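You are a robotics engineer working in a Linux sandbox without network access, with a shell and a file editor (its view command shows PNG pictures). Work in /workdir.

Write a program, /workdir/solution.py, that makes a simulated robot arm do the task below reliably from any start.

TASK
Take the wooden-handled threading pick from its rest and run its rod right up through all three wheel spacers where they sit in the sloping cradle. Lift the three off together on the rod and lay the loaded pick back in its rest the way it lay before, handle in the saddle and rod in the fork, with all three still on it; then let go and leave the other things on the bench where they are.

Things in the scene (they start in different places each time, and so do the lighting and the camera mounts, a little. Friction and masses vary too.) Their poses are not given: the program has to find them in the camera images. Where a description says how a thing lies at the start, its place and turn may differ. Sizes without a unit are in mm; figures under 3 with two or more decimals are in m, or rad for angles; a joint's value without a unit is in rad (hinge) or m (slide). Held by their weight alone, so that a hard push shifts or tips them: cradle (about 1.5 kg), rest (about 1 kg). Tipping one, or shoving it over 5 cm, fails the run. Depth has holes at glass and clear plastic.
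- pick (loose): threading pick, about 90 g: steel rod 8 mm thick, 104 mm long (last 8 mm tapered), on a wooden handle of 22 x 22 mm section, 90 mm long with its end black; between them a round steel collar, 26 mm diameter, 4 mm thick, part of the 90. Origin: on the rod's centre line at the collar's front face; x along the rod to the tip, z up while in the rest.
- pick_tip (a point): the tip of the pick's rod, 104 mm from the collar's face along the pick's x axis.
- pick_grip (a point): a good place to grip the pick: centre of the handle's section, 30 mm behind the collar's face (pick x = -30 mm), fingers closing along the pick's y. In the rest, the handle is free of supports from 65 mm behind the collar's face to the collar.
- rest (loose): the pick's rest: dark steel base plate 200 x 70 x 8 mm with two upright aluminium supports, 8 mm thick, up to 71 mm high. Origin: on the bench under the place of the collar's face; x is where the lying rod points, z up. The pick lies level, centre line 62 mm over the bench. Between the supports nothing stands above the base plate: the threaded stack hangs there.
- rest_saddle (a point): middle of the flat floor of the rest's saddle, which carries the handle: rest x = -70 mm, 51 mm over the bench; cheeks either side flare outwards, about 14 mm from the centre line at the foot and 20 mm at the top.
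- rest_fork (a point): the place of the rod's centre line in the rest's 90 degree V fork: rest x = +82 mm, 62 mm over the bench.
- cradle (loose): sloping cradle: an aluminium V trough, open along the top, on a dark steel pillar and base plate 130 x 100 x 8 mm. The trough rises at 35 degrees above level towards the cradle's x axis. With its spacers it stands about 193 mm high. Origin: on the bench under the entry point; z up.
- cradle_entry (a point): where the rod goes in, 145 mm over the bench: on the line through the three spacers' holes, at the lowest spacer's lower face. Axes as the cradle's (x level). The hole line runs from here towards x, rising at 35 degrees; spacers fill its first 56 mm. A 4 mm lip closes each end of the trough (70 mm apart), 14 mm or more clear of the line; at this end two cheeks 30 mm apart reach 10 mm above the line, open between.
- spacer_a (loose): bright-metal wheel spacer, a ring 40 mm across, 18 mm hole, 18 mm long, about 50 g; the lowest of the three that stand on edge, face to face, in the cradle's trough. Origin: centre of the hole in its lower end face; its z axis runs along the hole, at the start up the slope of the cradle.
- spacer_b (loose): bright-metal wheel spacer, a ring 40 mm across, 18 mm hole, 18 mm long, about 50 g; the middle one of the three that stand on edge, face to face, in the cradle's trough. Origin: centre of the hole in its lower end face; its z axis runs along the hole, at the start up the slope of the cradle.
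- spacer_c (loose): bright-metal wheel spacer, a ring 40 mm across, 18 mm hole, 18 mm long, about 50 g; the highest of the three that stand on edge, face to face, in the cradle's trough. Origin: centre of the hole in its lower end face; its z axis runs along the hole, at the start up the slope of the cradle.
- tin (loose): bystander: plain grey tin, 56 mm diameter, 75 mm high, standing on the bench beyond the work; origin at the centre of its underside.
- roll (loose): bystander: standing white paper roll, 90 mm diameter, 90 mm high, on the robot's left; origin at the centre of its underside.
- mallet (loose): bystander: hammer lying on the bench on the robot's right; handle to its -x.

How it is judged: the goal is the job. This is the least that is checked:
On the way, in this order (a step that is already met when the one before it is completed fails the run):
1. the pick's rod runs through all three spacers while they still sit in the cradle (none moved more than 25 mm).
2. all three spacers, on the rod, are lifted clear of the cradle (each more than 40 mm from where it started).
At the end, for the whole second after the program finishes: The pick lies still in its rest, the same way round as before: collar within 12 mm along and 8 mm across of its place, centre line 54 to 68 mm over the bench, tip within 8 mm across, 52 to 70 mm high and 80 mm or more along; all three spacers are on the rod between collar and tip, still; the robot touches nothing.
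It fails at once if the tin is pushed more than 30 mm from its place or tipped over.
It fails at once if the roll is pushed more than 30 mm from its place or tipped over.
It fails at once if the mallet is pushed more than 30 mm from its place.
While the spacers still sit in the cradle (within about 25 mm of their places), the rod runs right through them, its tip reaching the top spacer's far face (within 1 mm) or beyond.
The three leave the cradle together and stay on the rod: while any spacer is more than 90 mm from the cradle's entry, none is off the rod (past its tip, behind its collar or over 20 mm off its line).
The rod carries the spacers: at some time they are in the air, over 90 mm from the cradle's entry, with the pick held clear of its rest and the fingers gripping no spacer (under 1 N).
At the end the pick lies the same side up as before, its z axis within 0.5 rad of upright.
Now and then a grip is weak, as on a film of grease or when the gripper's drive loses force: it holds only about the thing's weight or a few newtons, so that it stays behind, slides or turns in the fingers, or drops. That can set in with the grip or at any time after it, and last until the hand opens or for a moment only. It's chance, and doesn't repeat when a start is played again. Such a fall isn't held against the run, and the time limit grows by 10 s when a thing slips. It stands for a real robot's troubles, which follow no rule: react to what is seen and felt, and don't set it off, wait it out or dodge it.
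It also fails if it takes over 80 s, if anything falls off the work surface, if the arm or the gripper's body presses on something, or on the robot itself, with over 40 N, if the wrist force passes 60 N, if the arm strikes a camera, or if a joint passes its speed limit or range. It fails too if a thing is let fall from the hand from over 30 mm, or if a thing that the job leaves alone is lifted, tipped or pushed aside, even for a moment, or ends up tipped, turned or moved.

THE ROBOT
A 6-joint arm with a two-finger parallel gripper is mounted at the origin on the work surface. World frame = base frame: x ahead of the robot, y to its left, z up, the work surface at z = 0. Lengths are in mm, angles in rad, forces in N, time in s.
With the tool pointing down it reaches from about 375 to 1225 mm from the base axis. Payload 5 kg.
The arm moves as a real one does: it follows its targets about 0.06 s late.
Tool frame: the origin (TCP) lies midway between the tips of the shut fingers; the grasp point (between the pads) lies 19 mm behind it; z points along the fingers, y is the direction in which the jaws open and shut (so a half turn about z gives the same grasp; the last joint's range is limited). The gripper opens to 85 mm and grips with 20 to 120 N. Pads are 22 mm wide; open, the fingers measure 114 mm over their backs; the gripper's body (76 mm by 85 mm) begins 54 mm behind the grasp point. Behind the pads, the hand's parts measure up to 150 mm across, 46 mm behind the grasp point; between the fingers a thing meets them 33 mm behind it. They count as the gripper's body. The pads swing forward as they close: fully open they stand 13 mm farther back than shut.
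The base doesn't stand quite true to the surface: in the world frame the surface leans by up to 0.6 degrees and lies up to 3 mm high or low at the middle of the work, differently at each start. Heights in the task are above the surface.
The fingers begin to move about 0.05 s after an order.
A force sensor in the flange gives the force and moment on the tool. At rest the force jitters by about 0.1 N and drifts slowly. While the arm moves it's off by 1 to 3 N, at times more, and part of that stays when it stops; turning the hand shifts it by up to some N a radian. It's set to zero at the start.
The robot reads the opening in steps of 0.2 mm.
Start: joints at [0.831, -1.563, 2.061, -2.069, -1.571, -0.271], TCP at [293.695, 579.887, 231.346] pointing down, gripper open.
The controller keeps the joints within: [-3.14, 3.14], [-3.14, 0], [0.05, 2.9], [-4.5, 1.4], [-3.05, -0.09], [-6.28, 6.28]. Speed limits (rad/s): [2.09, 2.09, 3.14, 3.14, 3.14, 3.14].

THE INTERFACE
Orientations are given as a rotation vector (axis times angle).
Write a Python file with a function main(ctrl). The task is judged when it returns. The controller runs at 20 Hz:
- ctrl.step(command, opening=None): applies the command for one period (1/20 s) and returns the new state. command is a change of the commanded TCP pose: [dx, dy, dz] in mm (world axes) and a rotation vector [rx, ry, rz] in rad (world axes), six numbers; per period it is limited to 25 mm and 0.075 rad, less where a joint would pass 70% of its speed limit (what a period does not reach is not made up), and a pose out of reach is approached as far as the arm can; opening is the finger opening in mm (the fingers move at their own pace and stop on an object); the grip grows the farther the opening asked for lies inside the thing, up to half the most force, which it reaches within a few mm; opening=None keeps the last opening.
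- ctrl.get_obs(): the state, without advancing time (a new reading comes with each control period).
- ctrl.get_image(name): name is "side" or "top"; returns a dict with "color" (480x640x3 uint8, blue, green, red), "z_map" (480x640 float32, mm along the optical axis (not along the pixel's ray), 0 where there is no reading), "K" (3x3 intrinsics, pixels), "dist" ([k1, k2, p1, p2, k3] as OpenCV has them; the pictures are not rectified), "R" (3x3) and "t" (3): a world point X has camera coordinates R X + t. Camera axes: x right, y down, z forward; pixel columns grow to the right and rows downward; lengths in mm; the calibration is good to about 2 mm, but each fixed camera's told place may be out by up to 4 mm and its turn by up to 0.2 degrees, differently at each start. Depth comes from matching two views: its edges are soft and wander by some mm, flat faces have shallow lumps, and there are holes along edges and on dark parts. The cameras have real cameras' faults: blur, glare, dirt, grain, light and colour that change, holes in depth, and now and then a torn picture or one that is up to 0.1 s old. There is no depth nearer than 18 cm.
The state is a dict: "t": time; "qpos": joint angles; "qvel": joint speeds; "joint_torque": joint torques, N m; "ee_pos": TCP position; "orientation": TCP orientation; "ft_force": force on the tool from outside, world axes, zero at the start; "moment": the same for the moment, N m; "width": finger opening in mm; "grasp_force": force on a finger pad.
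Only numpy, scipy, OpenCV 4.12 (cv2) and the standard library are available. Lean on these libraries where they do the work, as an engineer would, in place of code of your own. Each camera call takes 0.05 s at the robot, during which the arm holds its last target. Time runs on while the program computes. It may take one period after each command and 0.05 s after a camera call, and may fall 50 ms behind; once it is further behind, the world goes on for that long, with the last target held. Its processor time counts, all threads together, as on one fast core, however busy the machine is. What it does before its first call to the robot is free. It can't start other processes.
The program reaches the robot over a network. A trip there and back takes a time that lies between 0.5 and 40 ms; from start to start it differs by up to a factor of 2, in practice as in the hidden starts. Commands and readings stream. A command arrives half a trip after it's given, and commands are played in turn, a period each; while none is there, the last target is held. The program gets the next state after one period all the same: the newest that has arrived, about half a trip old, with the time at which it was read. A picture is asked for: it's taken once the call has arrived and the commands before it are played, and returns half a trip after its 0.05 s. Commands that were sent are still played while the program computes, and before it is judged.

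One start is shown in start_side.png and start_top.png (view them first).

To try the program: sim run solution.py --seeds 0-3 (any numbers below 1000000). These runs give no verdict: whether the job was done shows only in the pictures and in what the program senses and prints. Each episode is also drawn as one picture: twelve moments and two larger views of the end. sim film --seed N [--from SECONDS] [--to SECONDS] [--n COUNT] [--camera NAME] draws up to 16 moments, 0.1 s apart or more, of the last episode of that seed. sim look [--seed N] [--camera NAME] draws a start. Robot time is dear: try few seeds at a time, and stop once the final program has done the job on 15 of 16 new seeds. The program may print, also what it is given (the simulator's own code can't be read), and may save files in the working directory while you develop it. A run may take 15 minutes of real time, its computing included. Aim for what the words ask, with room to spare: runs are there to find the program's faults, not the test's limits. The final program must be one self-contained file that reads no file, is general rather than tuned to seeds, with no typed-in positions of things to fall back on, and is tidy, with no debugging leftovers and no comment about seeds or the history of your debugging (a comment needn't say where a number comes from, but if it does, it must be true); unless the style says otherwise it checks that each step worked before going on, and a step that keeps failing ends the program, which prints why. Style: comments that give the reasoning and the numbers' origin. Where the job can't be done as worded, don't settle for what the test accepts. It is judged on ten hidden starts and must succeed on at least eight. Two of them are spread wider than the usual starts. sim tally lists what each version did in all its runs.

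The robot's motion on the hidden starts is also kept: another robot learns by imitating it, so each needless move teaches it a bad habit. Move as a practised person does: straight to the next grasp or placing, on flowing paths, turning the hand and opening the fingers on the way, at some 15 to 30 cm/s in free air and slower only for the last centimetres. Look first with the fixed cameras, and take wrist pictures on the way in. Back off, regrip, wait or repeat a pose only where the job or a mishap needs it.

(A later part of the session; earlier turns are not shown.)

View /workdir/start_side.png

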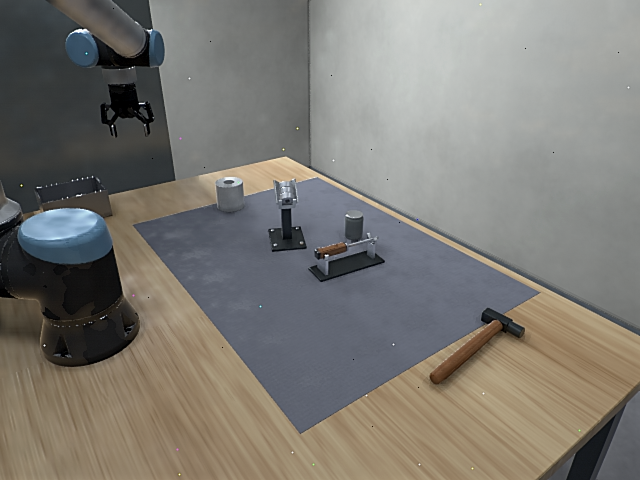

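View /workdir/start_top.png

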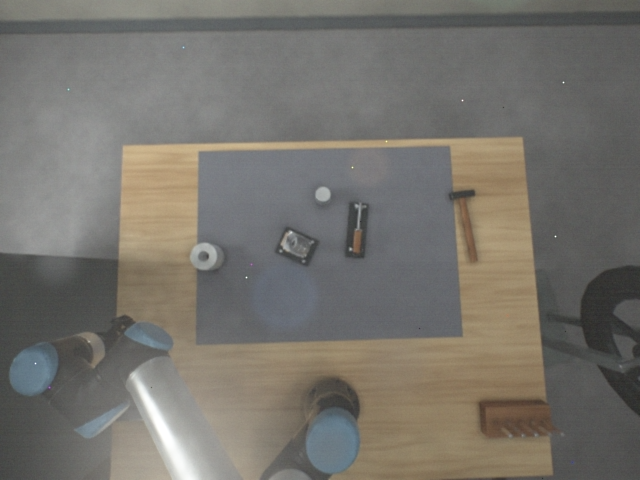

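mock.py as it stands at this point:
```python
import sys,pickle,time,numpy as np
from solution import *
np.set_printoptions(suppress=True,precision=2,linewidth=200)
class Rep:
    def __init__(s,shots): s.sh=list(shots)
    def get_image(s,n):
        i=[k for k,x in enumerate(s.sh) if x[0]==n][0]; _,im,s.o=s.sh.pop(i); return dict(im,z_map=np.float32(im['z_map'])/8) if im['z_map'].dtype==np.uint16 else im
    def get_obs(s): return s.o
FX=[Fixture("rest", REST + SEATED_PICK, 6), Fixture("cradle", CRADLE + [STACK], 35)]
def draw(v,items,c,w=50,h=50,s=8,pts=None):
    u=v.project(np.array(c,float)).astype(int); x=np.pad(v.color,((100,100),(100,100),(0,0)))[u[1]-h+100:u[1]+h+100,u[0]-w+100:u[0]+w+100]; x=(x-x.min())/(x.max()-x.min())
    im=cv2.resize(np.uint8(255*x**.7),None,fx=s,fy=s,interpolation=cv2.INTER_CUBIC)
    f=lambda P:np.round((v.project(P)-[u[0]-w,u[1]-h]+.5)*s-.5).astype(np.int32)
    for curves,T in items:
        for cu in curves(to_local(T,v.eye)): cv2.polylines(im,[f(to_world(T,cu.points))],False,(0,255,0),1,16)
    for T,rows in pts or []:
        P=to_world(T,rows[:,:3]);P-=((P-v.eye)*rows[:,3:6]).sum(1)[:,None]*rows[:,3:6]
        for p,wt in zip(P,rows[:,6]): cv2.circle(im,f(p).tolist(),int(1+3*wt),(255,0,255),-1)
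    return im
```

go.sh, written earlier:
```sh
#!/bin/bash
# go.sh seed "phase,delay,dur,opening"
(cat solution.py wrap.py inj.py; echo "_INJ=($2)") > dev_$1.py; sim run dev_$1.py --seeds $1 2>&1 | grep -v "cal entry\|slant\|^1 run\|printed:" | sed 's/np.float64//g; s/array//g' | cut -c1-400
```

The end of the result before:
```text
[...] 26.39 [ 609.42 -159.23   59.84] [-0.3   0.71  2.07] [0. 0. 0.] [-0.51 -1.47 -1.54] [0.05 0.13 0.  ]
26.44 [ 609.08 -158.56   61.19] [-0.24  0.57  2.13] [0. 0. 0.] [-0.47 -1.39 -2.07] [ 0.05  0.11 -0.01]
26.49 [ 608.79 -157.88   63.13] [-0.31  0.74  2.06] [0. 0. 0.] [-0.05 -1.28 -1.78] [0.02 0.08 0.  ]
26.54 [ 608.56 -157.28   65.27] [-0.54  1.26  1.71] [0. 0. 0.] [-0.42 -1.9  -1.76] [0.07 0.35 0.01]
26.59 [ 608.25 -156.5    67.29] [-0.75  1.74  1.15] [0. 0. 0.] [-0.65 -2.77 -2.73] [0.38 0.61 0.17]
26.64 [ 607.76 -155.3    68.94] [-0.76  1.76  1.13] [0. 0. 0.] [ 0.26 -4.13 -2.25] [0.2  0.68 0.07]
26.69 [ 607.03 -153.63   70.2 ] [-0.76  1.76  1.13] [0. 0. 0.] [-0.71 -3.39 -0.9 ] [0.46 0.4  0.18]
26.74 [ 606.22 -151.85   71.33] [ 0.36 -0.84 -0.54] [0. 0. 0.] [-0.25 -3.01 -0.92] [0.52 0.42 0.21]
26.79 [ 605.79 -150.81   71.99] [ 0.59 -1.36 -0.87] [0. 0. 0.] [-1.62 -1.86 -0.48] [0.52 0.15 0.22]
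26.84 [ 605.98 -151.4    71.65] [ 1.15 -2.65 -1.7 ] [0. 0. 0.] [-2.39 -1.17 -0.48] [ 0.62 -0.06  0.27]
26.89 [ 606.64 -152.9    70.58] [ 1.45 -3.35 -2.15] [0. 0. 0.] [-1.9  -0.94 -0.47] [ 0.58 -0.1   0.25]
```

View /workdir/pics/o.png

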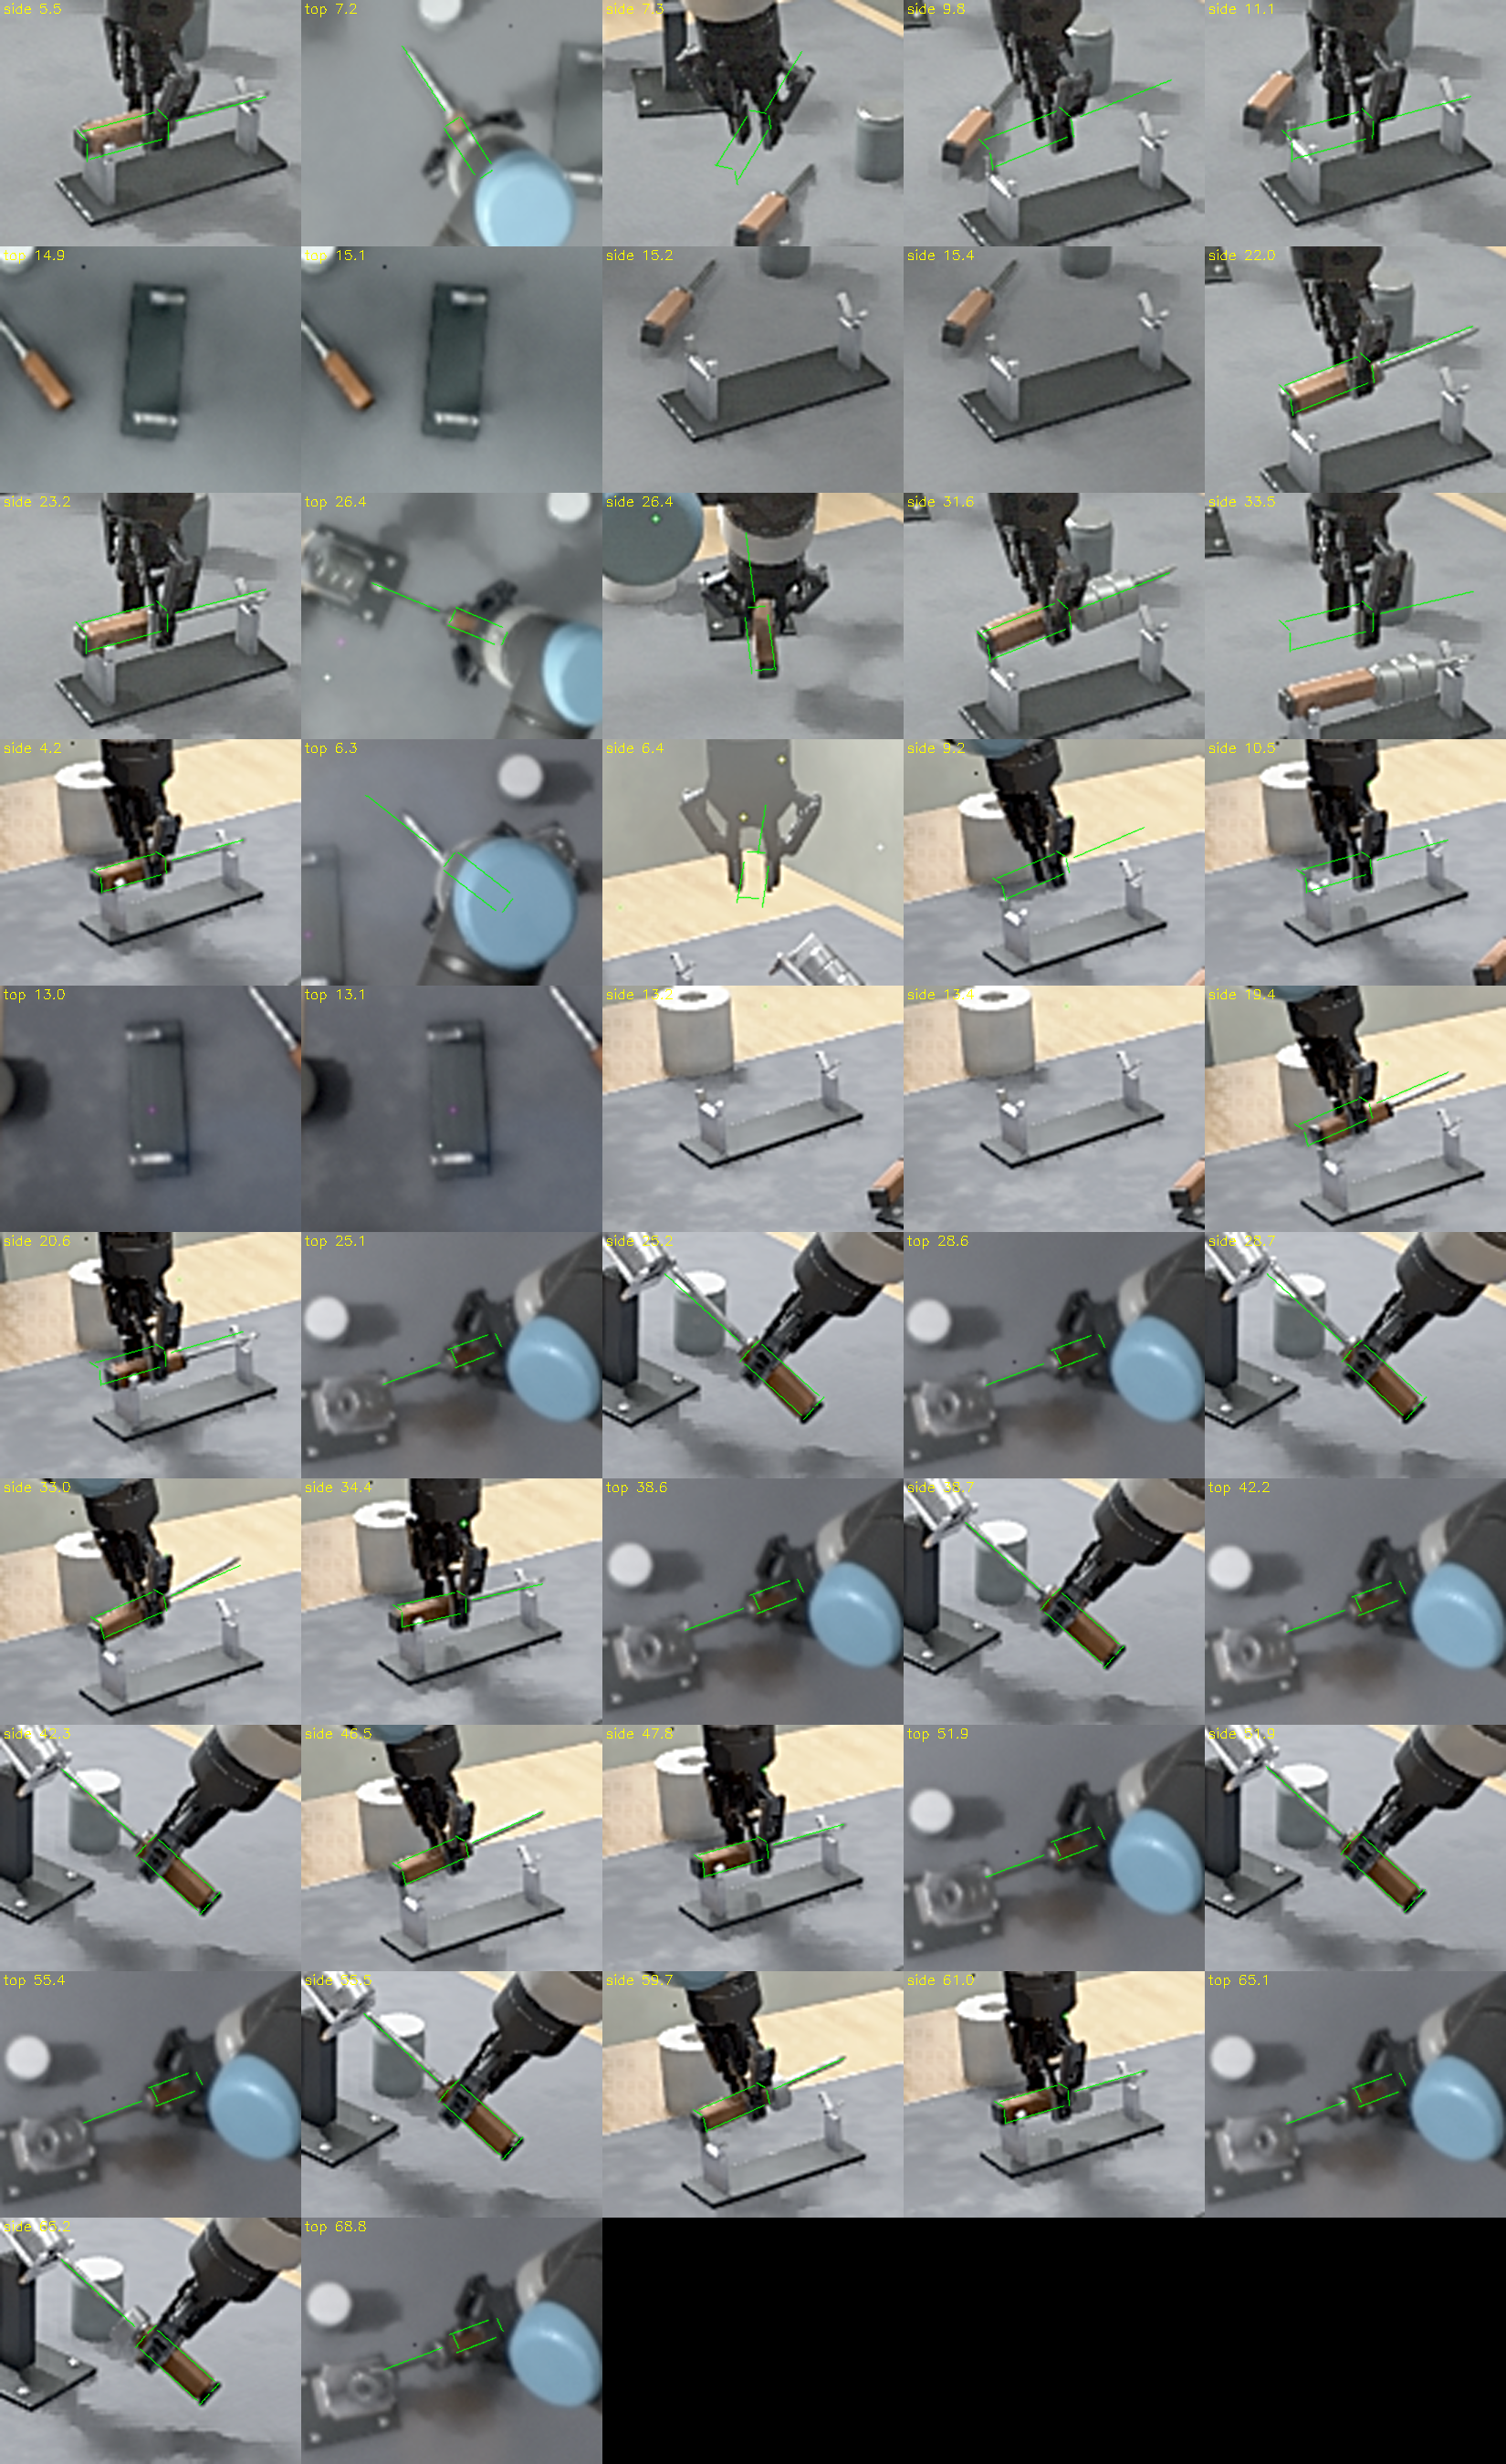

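```bash
cd /workdir; cat > t16.py <<'E'
from mock import *
L=pickle.load(open(sys.argv[1],'rb'));S=Scene(Rep(L['shots']),FX);T=[]
ts=[0.3,float(sys.argv[2])]
for t in ts:
    for c in CAMERAS:
        x=min([s for s in L['shots'] if s[0]==c],key=lambda s:abs(s[2]['t']-t));v=View(Rep([x]),c);W=S.warp(v)
        T.append(draw(v,[(lambda e:box_outline(CRADLE_PLATE,e,(0,1)),W@S.cradle())],to_world(S.cradle(),[45,0,90]),36,50,6))
cv2.imwrite('pics/o.png',np.hstack(T))
E
python3 t16.py data/r4860.pkl 13.1
```

View /workdir/pics/o.png

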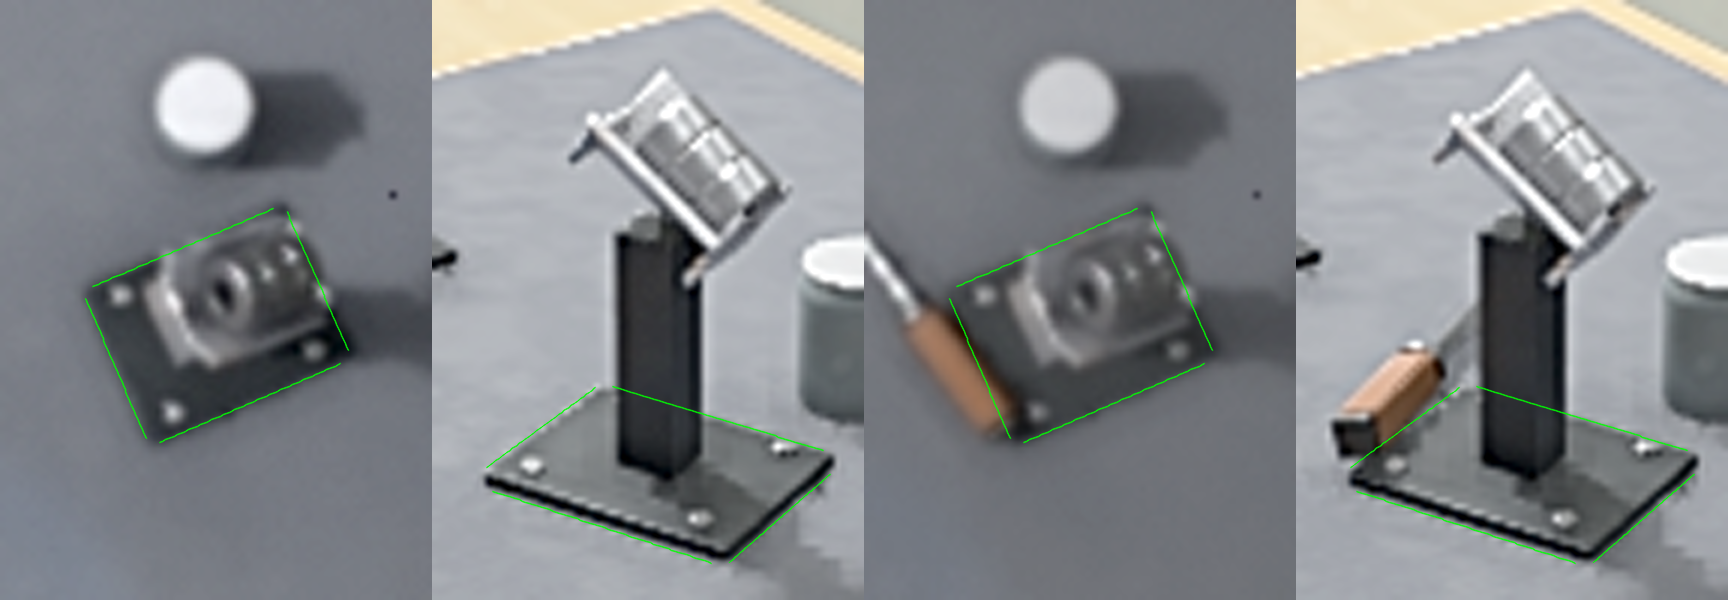

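```bash
cd /workdir; cat > t17.py <<'E'
from mock import *
L=pickle.load(open('data/r4860.pkl','rb'));S=Scene(Rep(L['shots']),FX);print(S.prior[17:23],S.x[17:23])
at=lambda t:Rep([s for s in L['shots'] if s[2]['t']>t])
rp=at(4);S.calibrate([View(rp,'side')],Arm(rp).hand());print(S.x[17:23])
rp=at(12.8);S.sharpen([View(rp,c,3) for c in CAMERAS]);print(S.x[17:23]);T=[]
rp=at(24.9);V=[View(rp,c) for c in CAMERAS];S.calibrate(V,Arm(rp).hand());print(S.x[17:23])
for t in (13,25.1,38.6):
    for c in CAMERAS:
        x=min([s for s in L['shots'] if s[0]==c],key=lambda s:abs(s[2]['t']-t));v=View(Rep([x]),c);W=S.warp(v)
        T.append(draw(v,[(lambda e:box_outline(CRADLE_PLATE,e,(0,1))+box_outline(PILLAR,e,(2,)),W@S.cradle())],to_world(S.cradle(),[45,0,90]),36,50,6,[(W@p(S.x),r) for vv,p,r in S.fixture_sightings if vv.camera==v.camera and t==13]))
cv2.imwrite('pics/o.png',np.vstack([np.hstack(T[::2]),np.hstack(T[1::2])]))
E
python3 t17.py; python3 - <<'E'
import pickle,pl
L=pickle.load(open('data/r4860.pkl','rb'));L['obs']=[o for o in L['obs'] if o['t']<29];L['shots']=[];pickle.dump(L,open('/tmp/a.pkl','wb'));pl.plot(['/tmp/a.pkl'])
E
```

View /workdir/pics/o.png

View /workdir/pics/pl.png

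```text
[477.51 261.98   0.08 564.11 -54.99   2.  ] [475.51 261.48   0.06 561.49 -55.69   1.98]
[477.6  260.42   0.06 563.41 -56.87   1.98]
[477.08 258.     0.08 563.26 -57.09   1.98]
[477.77 259.76   0.08 564.01 -55.27   1.98]
```

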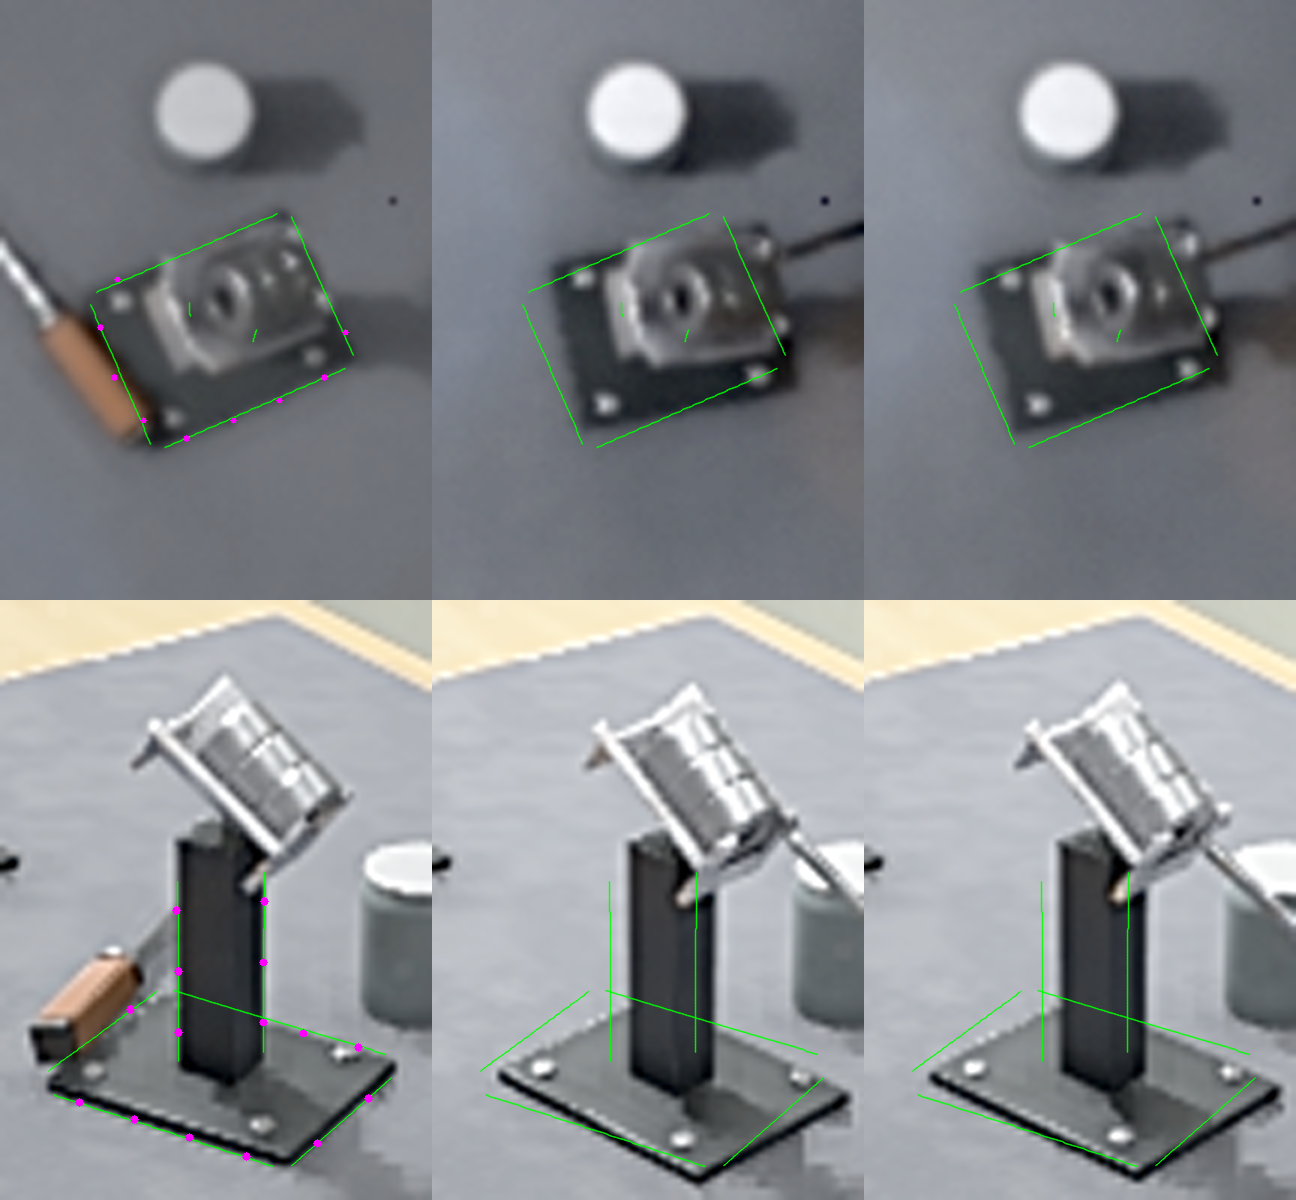

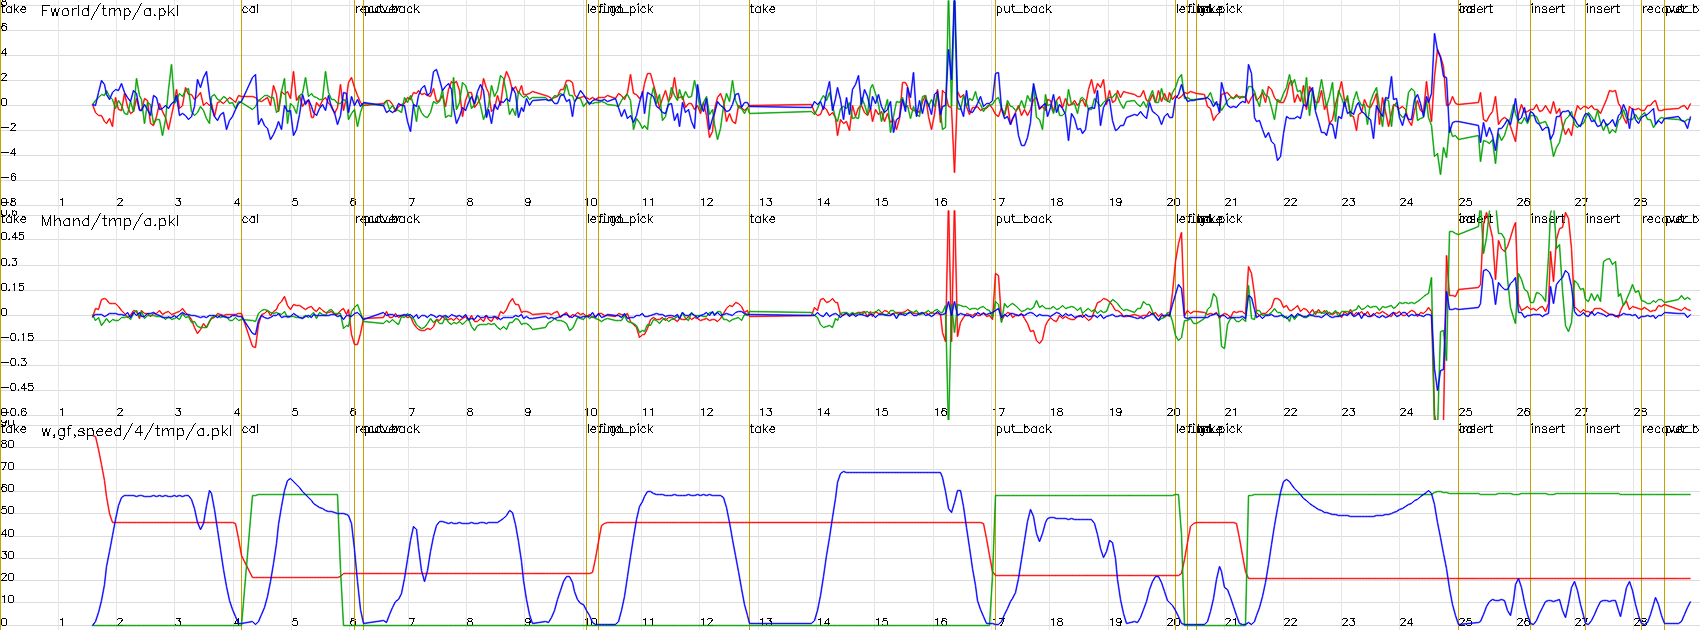

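```bash
cd /workdir && wc -l solution.py && sed -n 1,420p solution.py
```

```bash
cd /workdir && sed -n 420,820p solution.py
```

```bash
cd /workdir && sed -n 820,1300p solution.py
```

```bash
cd /workdir && cat wrap.py inj.py go.sh plan.py ed.py; sim tally
```

```text
1247 solution.py
"""Thread three wheel spacers onto the pick and lay the loaded pick back in its rest.

The 8 mm rod has 5 mm of play in the 18 mm holes, while each camera's told pose may be out by
about 8 mm at the bench. So the program
  1. finds rest and cradle in the depth pictures and sharpens both on their edges in colour,
  2. corrects the cameras on the robot's own wrist, whose pose is known exactly,
  3. looks how the pick sits in the fingers just before threading and before laying it down,
  4. feels through the wrist moment that the tip went in and that the spacers came up.
If the grip stays weak or the pick has moved in it, the pick goes back to its rest and is gripped
afresh; if it has fallen, it is looked for and picked up.

Units are mm, rad, N and s; moments are in N m. Sizes come from the task text unless a comment
says that they were measured.
"""
from collections import namedtuple
from functools import cached_property

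import cv2
import numpy as np
from scipy import ndimage
from scipy.interpolate import BSpline
from scipy.optimize import least_squares
from scipy.spatial import cKDTree
from scipy.spatial.transform import Rotation

cv2.setNumThreads(1)


class Mishap(Exception):
    """A step went wrong in a way that another try can mend."""


class Failure(Exception):
    """The job cannot be finished; the message says why."""


# ---------------------------------------------------------------------------------------------
# Frames and shapes
# ---------------------------------------------------------------------------------------------

def frame(x=0.0, y=0.0, z=0.0, yaw=0.0, pitch=0.0, roll=0.0):
    """A pose as a 4x4 matrix; positive pitch raises its x axis."""
    cy, cp, cr = np.cos([yaw, pitch, roll])
    sy, sp, sr = np.sin([yaw, pitch, roll])
    return np.array([[cy * cp, -sy * cr - cy * sp * sr, sy * sr - cy * sp * cr, x],
                     [sy * cp, cy * cr - sy * sp * sr, -cy * sr - sy * sp * cr, y],
                     [sp, cp * sr, cp * cr, z],
                     [0.0, 0.0, 0.0, 1.0]])


def coords(T):
    """The six arguments of frame() that give T."""
    return np.array([*T[:3, 3], np.arctan2(T[1, 0], T[0, 0]),
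                     np.arcsin(np.clip(T[2, 0], -1, 1)), np.arctan2(T[2, 1], T[2, 2])])


def to_world(T, points):
    return np.asarray(points, float) @ T[:3, :3].T + T[:3, 3]


def to_local(T, points):
    return (points - T[:3, 3]) @ T[:3, :3]


def between(A, B):
    """Pose B as seen from pose A."""
    return np.linalg.solve(A, B)


def raised(T, height):
    return frame(z=height) @ T


def unit(vector):
    return vector / np.linalg.norm(vector)


def smoothstep(t):
    t = np.clip(t, 0, 1)
    return t * t * (3 - 2 * t)


class Part:
    """A box given by its x, y and z ranges in `base`, or the round bar along x that fills it."""

    def __init__(self, x, y, z, base=np.eye(4), is_round=False):
        span = np.array([x, y, z], float)
        self.pose = base @ frame(*span.mean(1))
        self.half = (span[:, 1] - span[:, 0]) / 2
        self.is_round = is_round

    def distance(self, points):
        q = to_local(self.pose, points)
        if self.is_round:
            q = np.stack([q[..., 0], np.hypot(q[..., 1], q[..., 2])], -1)
        q = abs(q) - self.half[:q.shape[-1]]
        return np.linalg.norm(np.maximum(q, 0), axis=-1) + np.minimum(q.max(-1), 0)

    def lattice(self):
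        """Points that fill the part, some 1.3 mm apart."""
        axes = [np.linspace(-h, h, int(1.5 * h) + 2) for h in self.half]
        points = to_world(self.pose, np.stack(np.meshgrid(*axes), -1).reshape(-1, 3))
        return points[self.distance(points) < 0.1]


def bar(x0, x1, radius, base=np.eye(4)):
    return Part((x0, x1), (-radius, radius), (-radius, radius), base, is_round=True)


def distance(parts, T, points):
    """Signed distance of world points from the parts of a thing that stands at T."""
    local = to_local(T, points)
    return np.min([part.distance(local) for part in parts], axis=0)


def vee(x, width, base):
    """The two 4 mm walls of a 90 degree V whose inner corner runs along the x axis of `base`."""
    return [Part(x, (0, width), (-4, 0), base @ frame(roll=np.pi / 4)),
            Part(x, (-width, 0), (-4, 0), base @ frame(roll=-np.pi / 4))]


ROD_LENGTH, STACK_LENGTH = 104.0, 56.0
# The pick's weight and its load both lie ahead of the collar, so the nearer the grip is to it, the
# less they twist the pick in the pads. Here the 22 mm pads end 7 mm behind the collar's back.
GRIP_X = -22.0
HANDLE = Part((-90, -4), (-11, 11), (-11, 11))
WOOD_SAMPLES = np.mgrid[-73:-12:4, :1, -7:8:7].reshape(3, -1).T     # well inside the wood
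ROD_SAMPLES = np.linspace((12, 0, 0), (96, 0, 0), 22)
SEAT = frame(z=62)                                   # the pick in its rest
HOLE_LINE = frame(z=145, pitch=np.radians(35))       # the cradle's entry, x up the holes

# Where the plates lie under the origins, and the widths of pillar, supports and trough, were
# measured in the cameras' pictures.
REST_PLATE = Part((-94, 106), (-35, 35), (0, 8))
REST = [REST_PLATE, Part((-74, -66), (-20, 20), (8, 51)), Part((78, 86), (-13, 13), (8, 56)),
        Part((-74, -66), (15, 24), (51, 71)), Part((-74, -66), (-24, -15), (51, 71)),
        *vee((78, 86), 20, frame(z=56.3))]
SEATED_PICK = [Part((-90, -4), (-11, 11), (-11, 11), SEAT), bar(0, ROD_LENGTH, 4, SEAT)]
CRADLE_PLATE = Part((-20, 110), (-50, 50), (0, 8))
PILLAR = Part((31, 59), (-14, 14), (8, 110))
CRADLE = [CRADLE_PLATE, PILLAR, *vee((-4, 74), 42, HOLE_LINE @ frame(z=-28.3)),
          Part((-4, 0), (-25, 25), (-36, -14), HOLE_LINE),
          Part((70, 74), (-25, 25), (-36, -14), HOLE_LINE),
          Part((-4, 0), (15, 25), (-14, 10), HOLE_LINE),
          Part((-4, 0), (-25, -15), (-14, 10), HOLE_LINE)]
STACK = bar(0, STACK_LENGTH, 20, HOLE_LINE)

# The hand's frame: origin at the grasp point, z back towards the wrist, y across the jaws, so it
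# is parallel to the pick's frame. Radii and the rim's height were measured in the pictures.
TOOL = frame(z=-19, roll=np.pi)
HAND_AXIS = frame(pitch=np.pi / 2)
BODY_RADIUS, WRIST_RADIUS, RIM_HEIGHT = 36.8, 45.0, 161.0
HAND = [Part((-13, 13), (11, 36), (-20, 35)), Part((-13, 13), (-36, -11), (-20, 35)),
        Part((-20, 20), (-62, 62), (30, 90)), bar(54, RIM_HEIGHT, BODY_RADIUS, HAND_AXIS),
        bar(RIM_HEIGHT, 320, WRIST_RADIUS, HAND_AXIS)]


# ---------------------------------------------------------------------------------------------
# Pictures
# ---------------------------------------------------------------------------------------------

CAMERAS = ("top", "side")
WORK_LOW, WORK_HIGH = np.array([200.0, -640.0]), np.array([1000.0, 640.0])   # the searched area
WORK_MIDDLE = np.r_[(WORK_LOW + WORK_HIGH) / 2, 0]
TALLEST = 215.0     # the cradle is 193 high; anything over this is the arm
CELL = 8.0          # of the height map


def median_picture(pictures):
    """Of three pictures the pixelwise median, which drops grain and a torn one."""
    if len(pictures) == 1:
        return pictures[0]
    a, b, c = pictures
    return np.maximum(np.minimum(a, b), np.minimum(np.maximum(a, b), c))


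class View:
    """What one camera sees. All its geometry goes by the camera's told calibration."""

    def __init__(self, ctrl, name, count=1):
        shots = [ctrl.get_image(name) for _ in range(count)]
        self.camera = CAMERAS.index(name)
        self.K, self.dist, self.R, self.t = (np.asarray(shots[0][key], float)
                                             for key in ("K", "dist", "R", "t"))
        self.eye = -self.R.T @ self.t
        self.color = median_picture([shot["color"] for shot in shots]).astype(np.float32)
        self.depth = median_picture([shot["z_map"] for shot in shots])

    def project(self, points):
        pixels, _ = cv2.projectPoints(points.reshape(-1, 3), self.R, self.t, self.K, self.dist)
        return pixels.reshape(points.shape[:-1] + (2,))

    def cloud(self, mask=True):
        """The masked pixels as points, as far as they lie over the searched area."""
        rows, columns = np.nonzero(mask & (self.depth > 0))
        if not len(rows):
            return np.zeros((0, 3))
        rays = cv2.undistortPoints(np.float32([columns, rows]).T[:, None], self.K, self.dist)[:, 0]
        points = np.c_[rays, np.ones(len(rays))] * self.depth[rows, columns, None] @ self.R
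        points += self.eye
        inside = ((points[:, :2] > WORK_LOW) & (points[:, :2] < WORK_HIGH)).all(1)
        return points[inside & (points[:, 2] > -20)]

    @cached_property
    def wood(self):
        """Which pixels have the colour of wood.

        Red over blue was measured 1.45 to 2.2 times as high on the handle as on the grey mat,
        which fills the middle of the searched area and so serves as the white reference.
        """
        redness = (self.color[..., 2] + 12) / (self.color[..., 0] + 12)
        v, u = self.pixel(np.mgrid[-200:201:40, -320:321:40, :1].reshape(3, -1).T + WORK_MIDDLE)
        return redness > 1.25 * np.median(redness[v, u])

    def pixel(self, points):
        """The rows and columns of points, kept off the picture's border."""
        u, v = np.round(self.project(points)).astype(int).T
        return v.clip(2, 477), u.clip(2, 637)

    def beyond(self, points, spread=0):
        """How far behind each point the nearest surface within `spread` pixels of it was measured.

        Negative where the point is hidden or out of the picture, NaN where there is no reading.
        """
        v, u = self.pixel(points)
        near = np.arange(-spread, spread + 1)
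        depth = self.depth[v[:, None, None] + near[:, None], u[:, None, None] + near]
        depth = np.fmin.reduce(np.where(depth > 0, depth, np.nan), axis=(1, 2))
        inside = (u > 6) & (u < 633) & (v > 6) & (v < 473)
        return np.where(inside, depth - (points @ self.R[2] + self.t[2]), -np.inf)

    def to_bench(self, points):
        """How far behind each point the bench lies."""
        rays = points - self.eye
        return points[:, 2] * np.linalg.norm(rays, axis=1) / -rays[:, 2]

    def behind_hand(self, hand, points, margin=4.0):
        """Which points the hand hides, or comes within `margin` of hiding."""
        towards = unit(self.eye - points[0]) * np.arange(4, 200, 12)[:, None]
        return distance(HAND, hand, points[:, None] + towards).min(1) < margin

    def votes(self, points, hand=None):
        """Whether points lie in the wood, and whether on the rod: 1 yes, -1 no, 0 cannot tell."""
        # Wood takes both the colour and a surface just in front, as the bench is wooden too.
        # Glare takes the colour out of it, so a blown-out surface tells nothing.
        pixel, beyond = self.pixel(points), self.beyond(points)
        wood, glare = self.wood[pixel], self.color[pixel].max(1) > 215
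        handle = np.select([beyond > 20, (beyond < -30) & wood, (beyond < -25) | np.isnan(beyond),
                            wood & (beyond < 8), wood | glare], [-1, -1, 0, 1, 0], -1)
        # The thin rod's depth was measured to be drawn up to a sixth of the way to the bench.
        beyond, to_bench = self.beyond(points, 1), self.to_bench(points)
        rod = np.select([beyond > 8 + to_bench / 5, beyond > 4 + to_bench / 6, beyond > -10],
                        [-1, 0, 1], 0)
        return np.array([handle, rod]) * (True if hand is None else ~self.behind_hand(hand, points))


def bench_patches(cloud):
    """One median point of the bench per 100 mm square, and their plane z = (x, y, 1) . plane."""
    low = cloud[::3][cloud[::3, 2] < 18]
    square = (low[:, :2] - WORK_LOW) // 100 @ (100, 1)
    names, counts = np.unique(square, return_counts=True)
    patches = np.array([ndimage.median(low[:, k], square, names[counts > 60]) for k in range(3)]).T
    A = np.c_[patches[:, :2], np.ones(len(patches))]
    fit = least_squares(lambda p: A @ p - patches[:, 2], np.zeros(3), lambda p: A, loss="cauchy")
    return patches, fit.x


def height_map(points):
    """Heights in cells of CELL mm, smoothed from half-size cells with their holes filled."""
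    grid = np.full(np.int32(2 * (WORK_HIGH - WORK_LOW) / CELL) + 1, -99, np.float32)
    cells = np.round(2 * (points[:, :2] - WORK_LOW) / CELL).astype(int)
    np.maximum.at(grid, tuple(cells.T), points[:, 2])
    grid = np.where(grid > -99, grid, cv2.dilate(grid, np.ones((3, 3)))).clip(0)
    return cv2.blur(grid, (3, 3))[::2, ::2]


class Fixture:
    """A thing that stands on the bench, with pictures of its heights at every 12 degrees."""
    REACH = 15      # cells from the middle of a template to its side

    def __init__(self, name, parts, middle):
        self.name, self.parts, self.middle = name, parts, middle
        centre = 4 * self.REACH
        heights = np.zeros((2 * centre + 1,) * 2, np.float32)
        for part in parts:
            points = part.lattice()
            cells = np.round(4 * (points[:, :2] - (middle, 0)) / CELL).astype(int) + centre
            np.maximum.at(heights, tuple(cells.T), points[:, 2])
        self.templates = {}
        for yaw in range(0, 360, 12):
            turn = cv2.getRotationMatrix2D((centre, centre), yaw, 1)
            turned = cv2.warpAffine(heights, turn, heights.shape)
            self.templates[np.radians(yaw)] = cv2.blur(turned, (5, 5))[::4, ::4]

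    def find(self, heights, points):
        """(x, y, yaw), good to a few mm and degrees."""
        heights = np.pad(heights, self.REACH)
        matches = []
        for yaw, shape in self.templates.items():
            error = (cv2.matchTemplate(heights ** 2, np.float32(shape > 0), cv2.TM_CCORR)
                     - 2 * cv2.matchTemplate(heights, shape, cv2.TM_CCORR)) / (shape ** 2).sum()
            matches.append((error.min(), yaw, np.unravel_index(error.argmin(), error.shape)))
        _, yaw, cell = min(matches)
        centre = WORK_LOW + CELL * np.array(cell)
        points = points[np.hypot(*(points[:, :2] - centre).T) < 110]
        points = points[::len(points) // 500 + 1]

        def stand(place):
            return frame(*place[:2], yaw=place[2]) @ frame(-self.middle)

        def misfit(place):
            return distance(self.parts, stand(place), points)

        # From above alone the trough looks much the same after a quarter or half turn, so
        # both cameras' points decide between these.
        starts = sorted(([*centre, yaw + k * np.pi / 2] for k in range(4)),
                        key=lambda place: abs(misfit(place)).clip(0, 15).sum())
        fits = [least_squares(misfit, start, loss="cauchy", f_scale=2.5, x_scale=(1, 1, 0.02),
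                              ftol=1e-3, max_nfev=10) for start in starts[:2]]
        fit = min(fits, key=lambda f: f.cost)
        if (abs(fit.fun) < 5).sum() < 100:
            raise Mishap(f"cannot make out the {self.name}")
        return coords(stand(fit.x))[[0, 1, 3]]


# A line to look for in colour: points along it in the thing's frame, a point on its inner side if
# it has one, and its kind: any "edge", the edge of "wood", or a "ridge" too thin to show two edges.
Curve = namedtuple("Curve", "points inside kind", defaults=(None, "edge"))
SCAN = np.arange(-7, 7.01, 0.25)     # pixels across a curve


def box_outline(part, eye, axes):
    """The edges along the given axes that outline a box for an eye in the thing's frame."""
    eye = to_local(part.pose, eye)
    curves = []
    for axis in axes:
        i, j = (k for k in range(3) if k != axis)
        for si, sj in ((1, 1), (1, -1), (-1, 1), (-1, -1)):
            if (si * eye[i] > part.half[i]) != (sj * eye[j] > part.half[j]):
                line = np.zeros((64, 3))
                line[:, axis], line[:, i], line[:, j] = np.linspace(-0.9, 0.9, 64), si, sj
                curves.append(Curve(to_world(part.pose, line * part.half), part.pose[:3, 3]))
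    return curves


def pick_curves(eye, rod_end=72):
    """The wood's outline, its two ends on the faces turned to the eye, and the rod."""
    # Measured: the black end is 8 mm long, and the wood with its rounded corners shows about
    # 24 mm wide to either camera.
    aside = 12 * unit(np.cross((1, 0, 0), eye))
    curves = [Curve(np.linspace((-78, 0, 0), (-8, 0, 0), 64) + side * aside, np.zeros(3), "wood")
              for side in (-1, 1)]
    for normal in np.array([(0, 0, 1), (0, 1, 0), (0, -1, 0)]):
        if normal @ unit(eye) > 0.3:
            line = np.linspace(11 * normal - 9 * np.cross(normal, (1, 0, 0)),
                               11 * normal + 9 * np.cross(normal, (1, 0, 0)), 16)
            curves += [Curve(line + (x, 0, 0), 11 * normal + (-43, 0, 0), "wood") for x in (-82, -4)]
    return curves + [Curve(np.linspace((10, 0, 0), (rod_end, 0, 0), 64), kind="ridge")]


def wrist_curves(eye):
    """The outlines of the gripper's and the wrist's cylinders, and the rim between them."""
    facing = np.arctan2(eye[1], eye[0])
    turn = facing + np.linspace(-1.2, 1.2, 64)
    rim = np.c_[WRIST_RADIUS * np.cos(turn), WRIST_RADIUS * np.sin(turn), np.full(64, RIM_HEIGHT)]
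    curves = [Curve(rim)]
    cylinders = [(WRIST_RADIUS, 168, 255)]
    if eye[2] - RIM_HEIGHT < 0.6 * np.hypot(*eye[:2]):      # else the wrist covers the gripper
        cylinders.append((BODY_RADIUS, 118, 146))
    for radius, low, high in cylinders:
        for side in (-1, 1):
            turn = facing + side * np.arccos(radius / max(np.hypot(*eye[:2]), radius))
            x, y = radius * np.cos(turn), radius * np.sin(turn)
            curves.append(Curve(np.linspace((x, y, low), (x, y, high), 64), np.array([0, 0, low])))
    return curves


def sight(view, T, curves, window, hand=None):
    """Measure where the curves of a thing expected at T lie, within about `window` pixels.

    Each piece of some 9 pixels gives a row: a point of the thing, the normal of the plane
    through the camera in which it was seen, and the weight (1 / mm) of that reading.
    """
    rows = []
    for curve in curves:
        world = to_world(T, curve.points)
        pixel = np.linalg.norm(world[0] - view.eye) / view.K[0, 0]
        pixels = view.project(world)
        length = np.linalg.norm(pixels[-1] - pixels[0])
        free = ~(view.beyond(world, 1) < -55)
        if hand is not None:
            free &= ~view.behind_hand(hand, world, -0.5)
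        for piece in np.array_split(np.arange(len(world)), max(1, round(length / 9))):
            if length < 3 or free[piece].mean() < 0.7:
                continue
            piece = piece[free[piece]]
            points = world[piece]
            ray = points.mean(0) - view.eye
            across = unit(np.cross(ray, points[-1] - points[0]))
            if curve.inside is not None:
                across *= np.copysign(1, across @ (points[0] - to_world(T, curve.inside)))
                if np.mean(view.beyond(points + 2.5 * pixel * across) < -20) > 0.3:
                    continue
            step = view.project(points[0] + pixel * across) - pixels[piece[0]]
            scan = np.float32(pixels[piece, None] + SCAN[:, None] * step)
            profile = cv2.remap(view.color, scan, None, cv2.INTER_CUBIC).mean(0)
            if curve.kind == "ridge":
                response = 16 * np.linalg.norm(ndimage.gaussian_filter1d(profile, 4, 0, 2), axis=1)
            elif curve.kind == "wood":      # red less blue falls off outwards, whatever the shading
                response = 4 * ndimage.gaussian_filter1d(profile[:, 0] - profile[:, 2], 2, 0, 1)
            else:
                response = 4 * np.linalg.norm(ndimage.gaussian_filter1d(profile, 1.5, 0, 1), axis=1)
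            peaks = 1 + np.flatnonzero((response[1:-1] > response[:-2])
                                       & (response[1:-1] >= response[2:])
                                       & (response[1:-1] > 0) & (abs(SCAN[1:-1]) < 2 * window))
            if not len(peaks):
                continue
            k = peaks[np.argmax(response[peaks] * np.exp(-0.5 * (SCAN[peaks] / window) ** 2))]
            left, top, right = response[k - 1:k + 2]
            shift = (SCAN[k] + 0.125 * (right - left) / (2 * top - left - right)) * pixel
```

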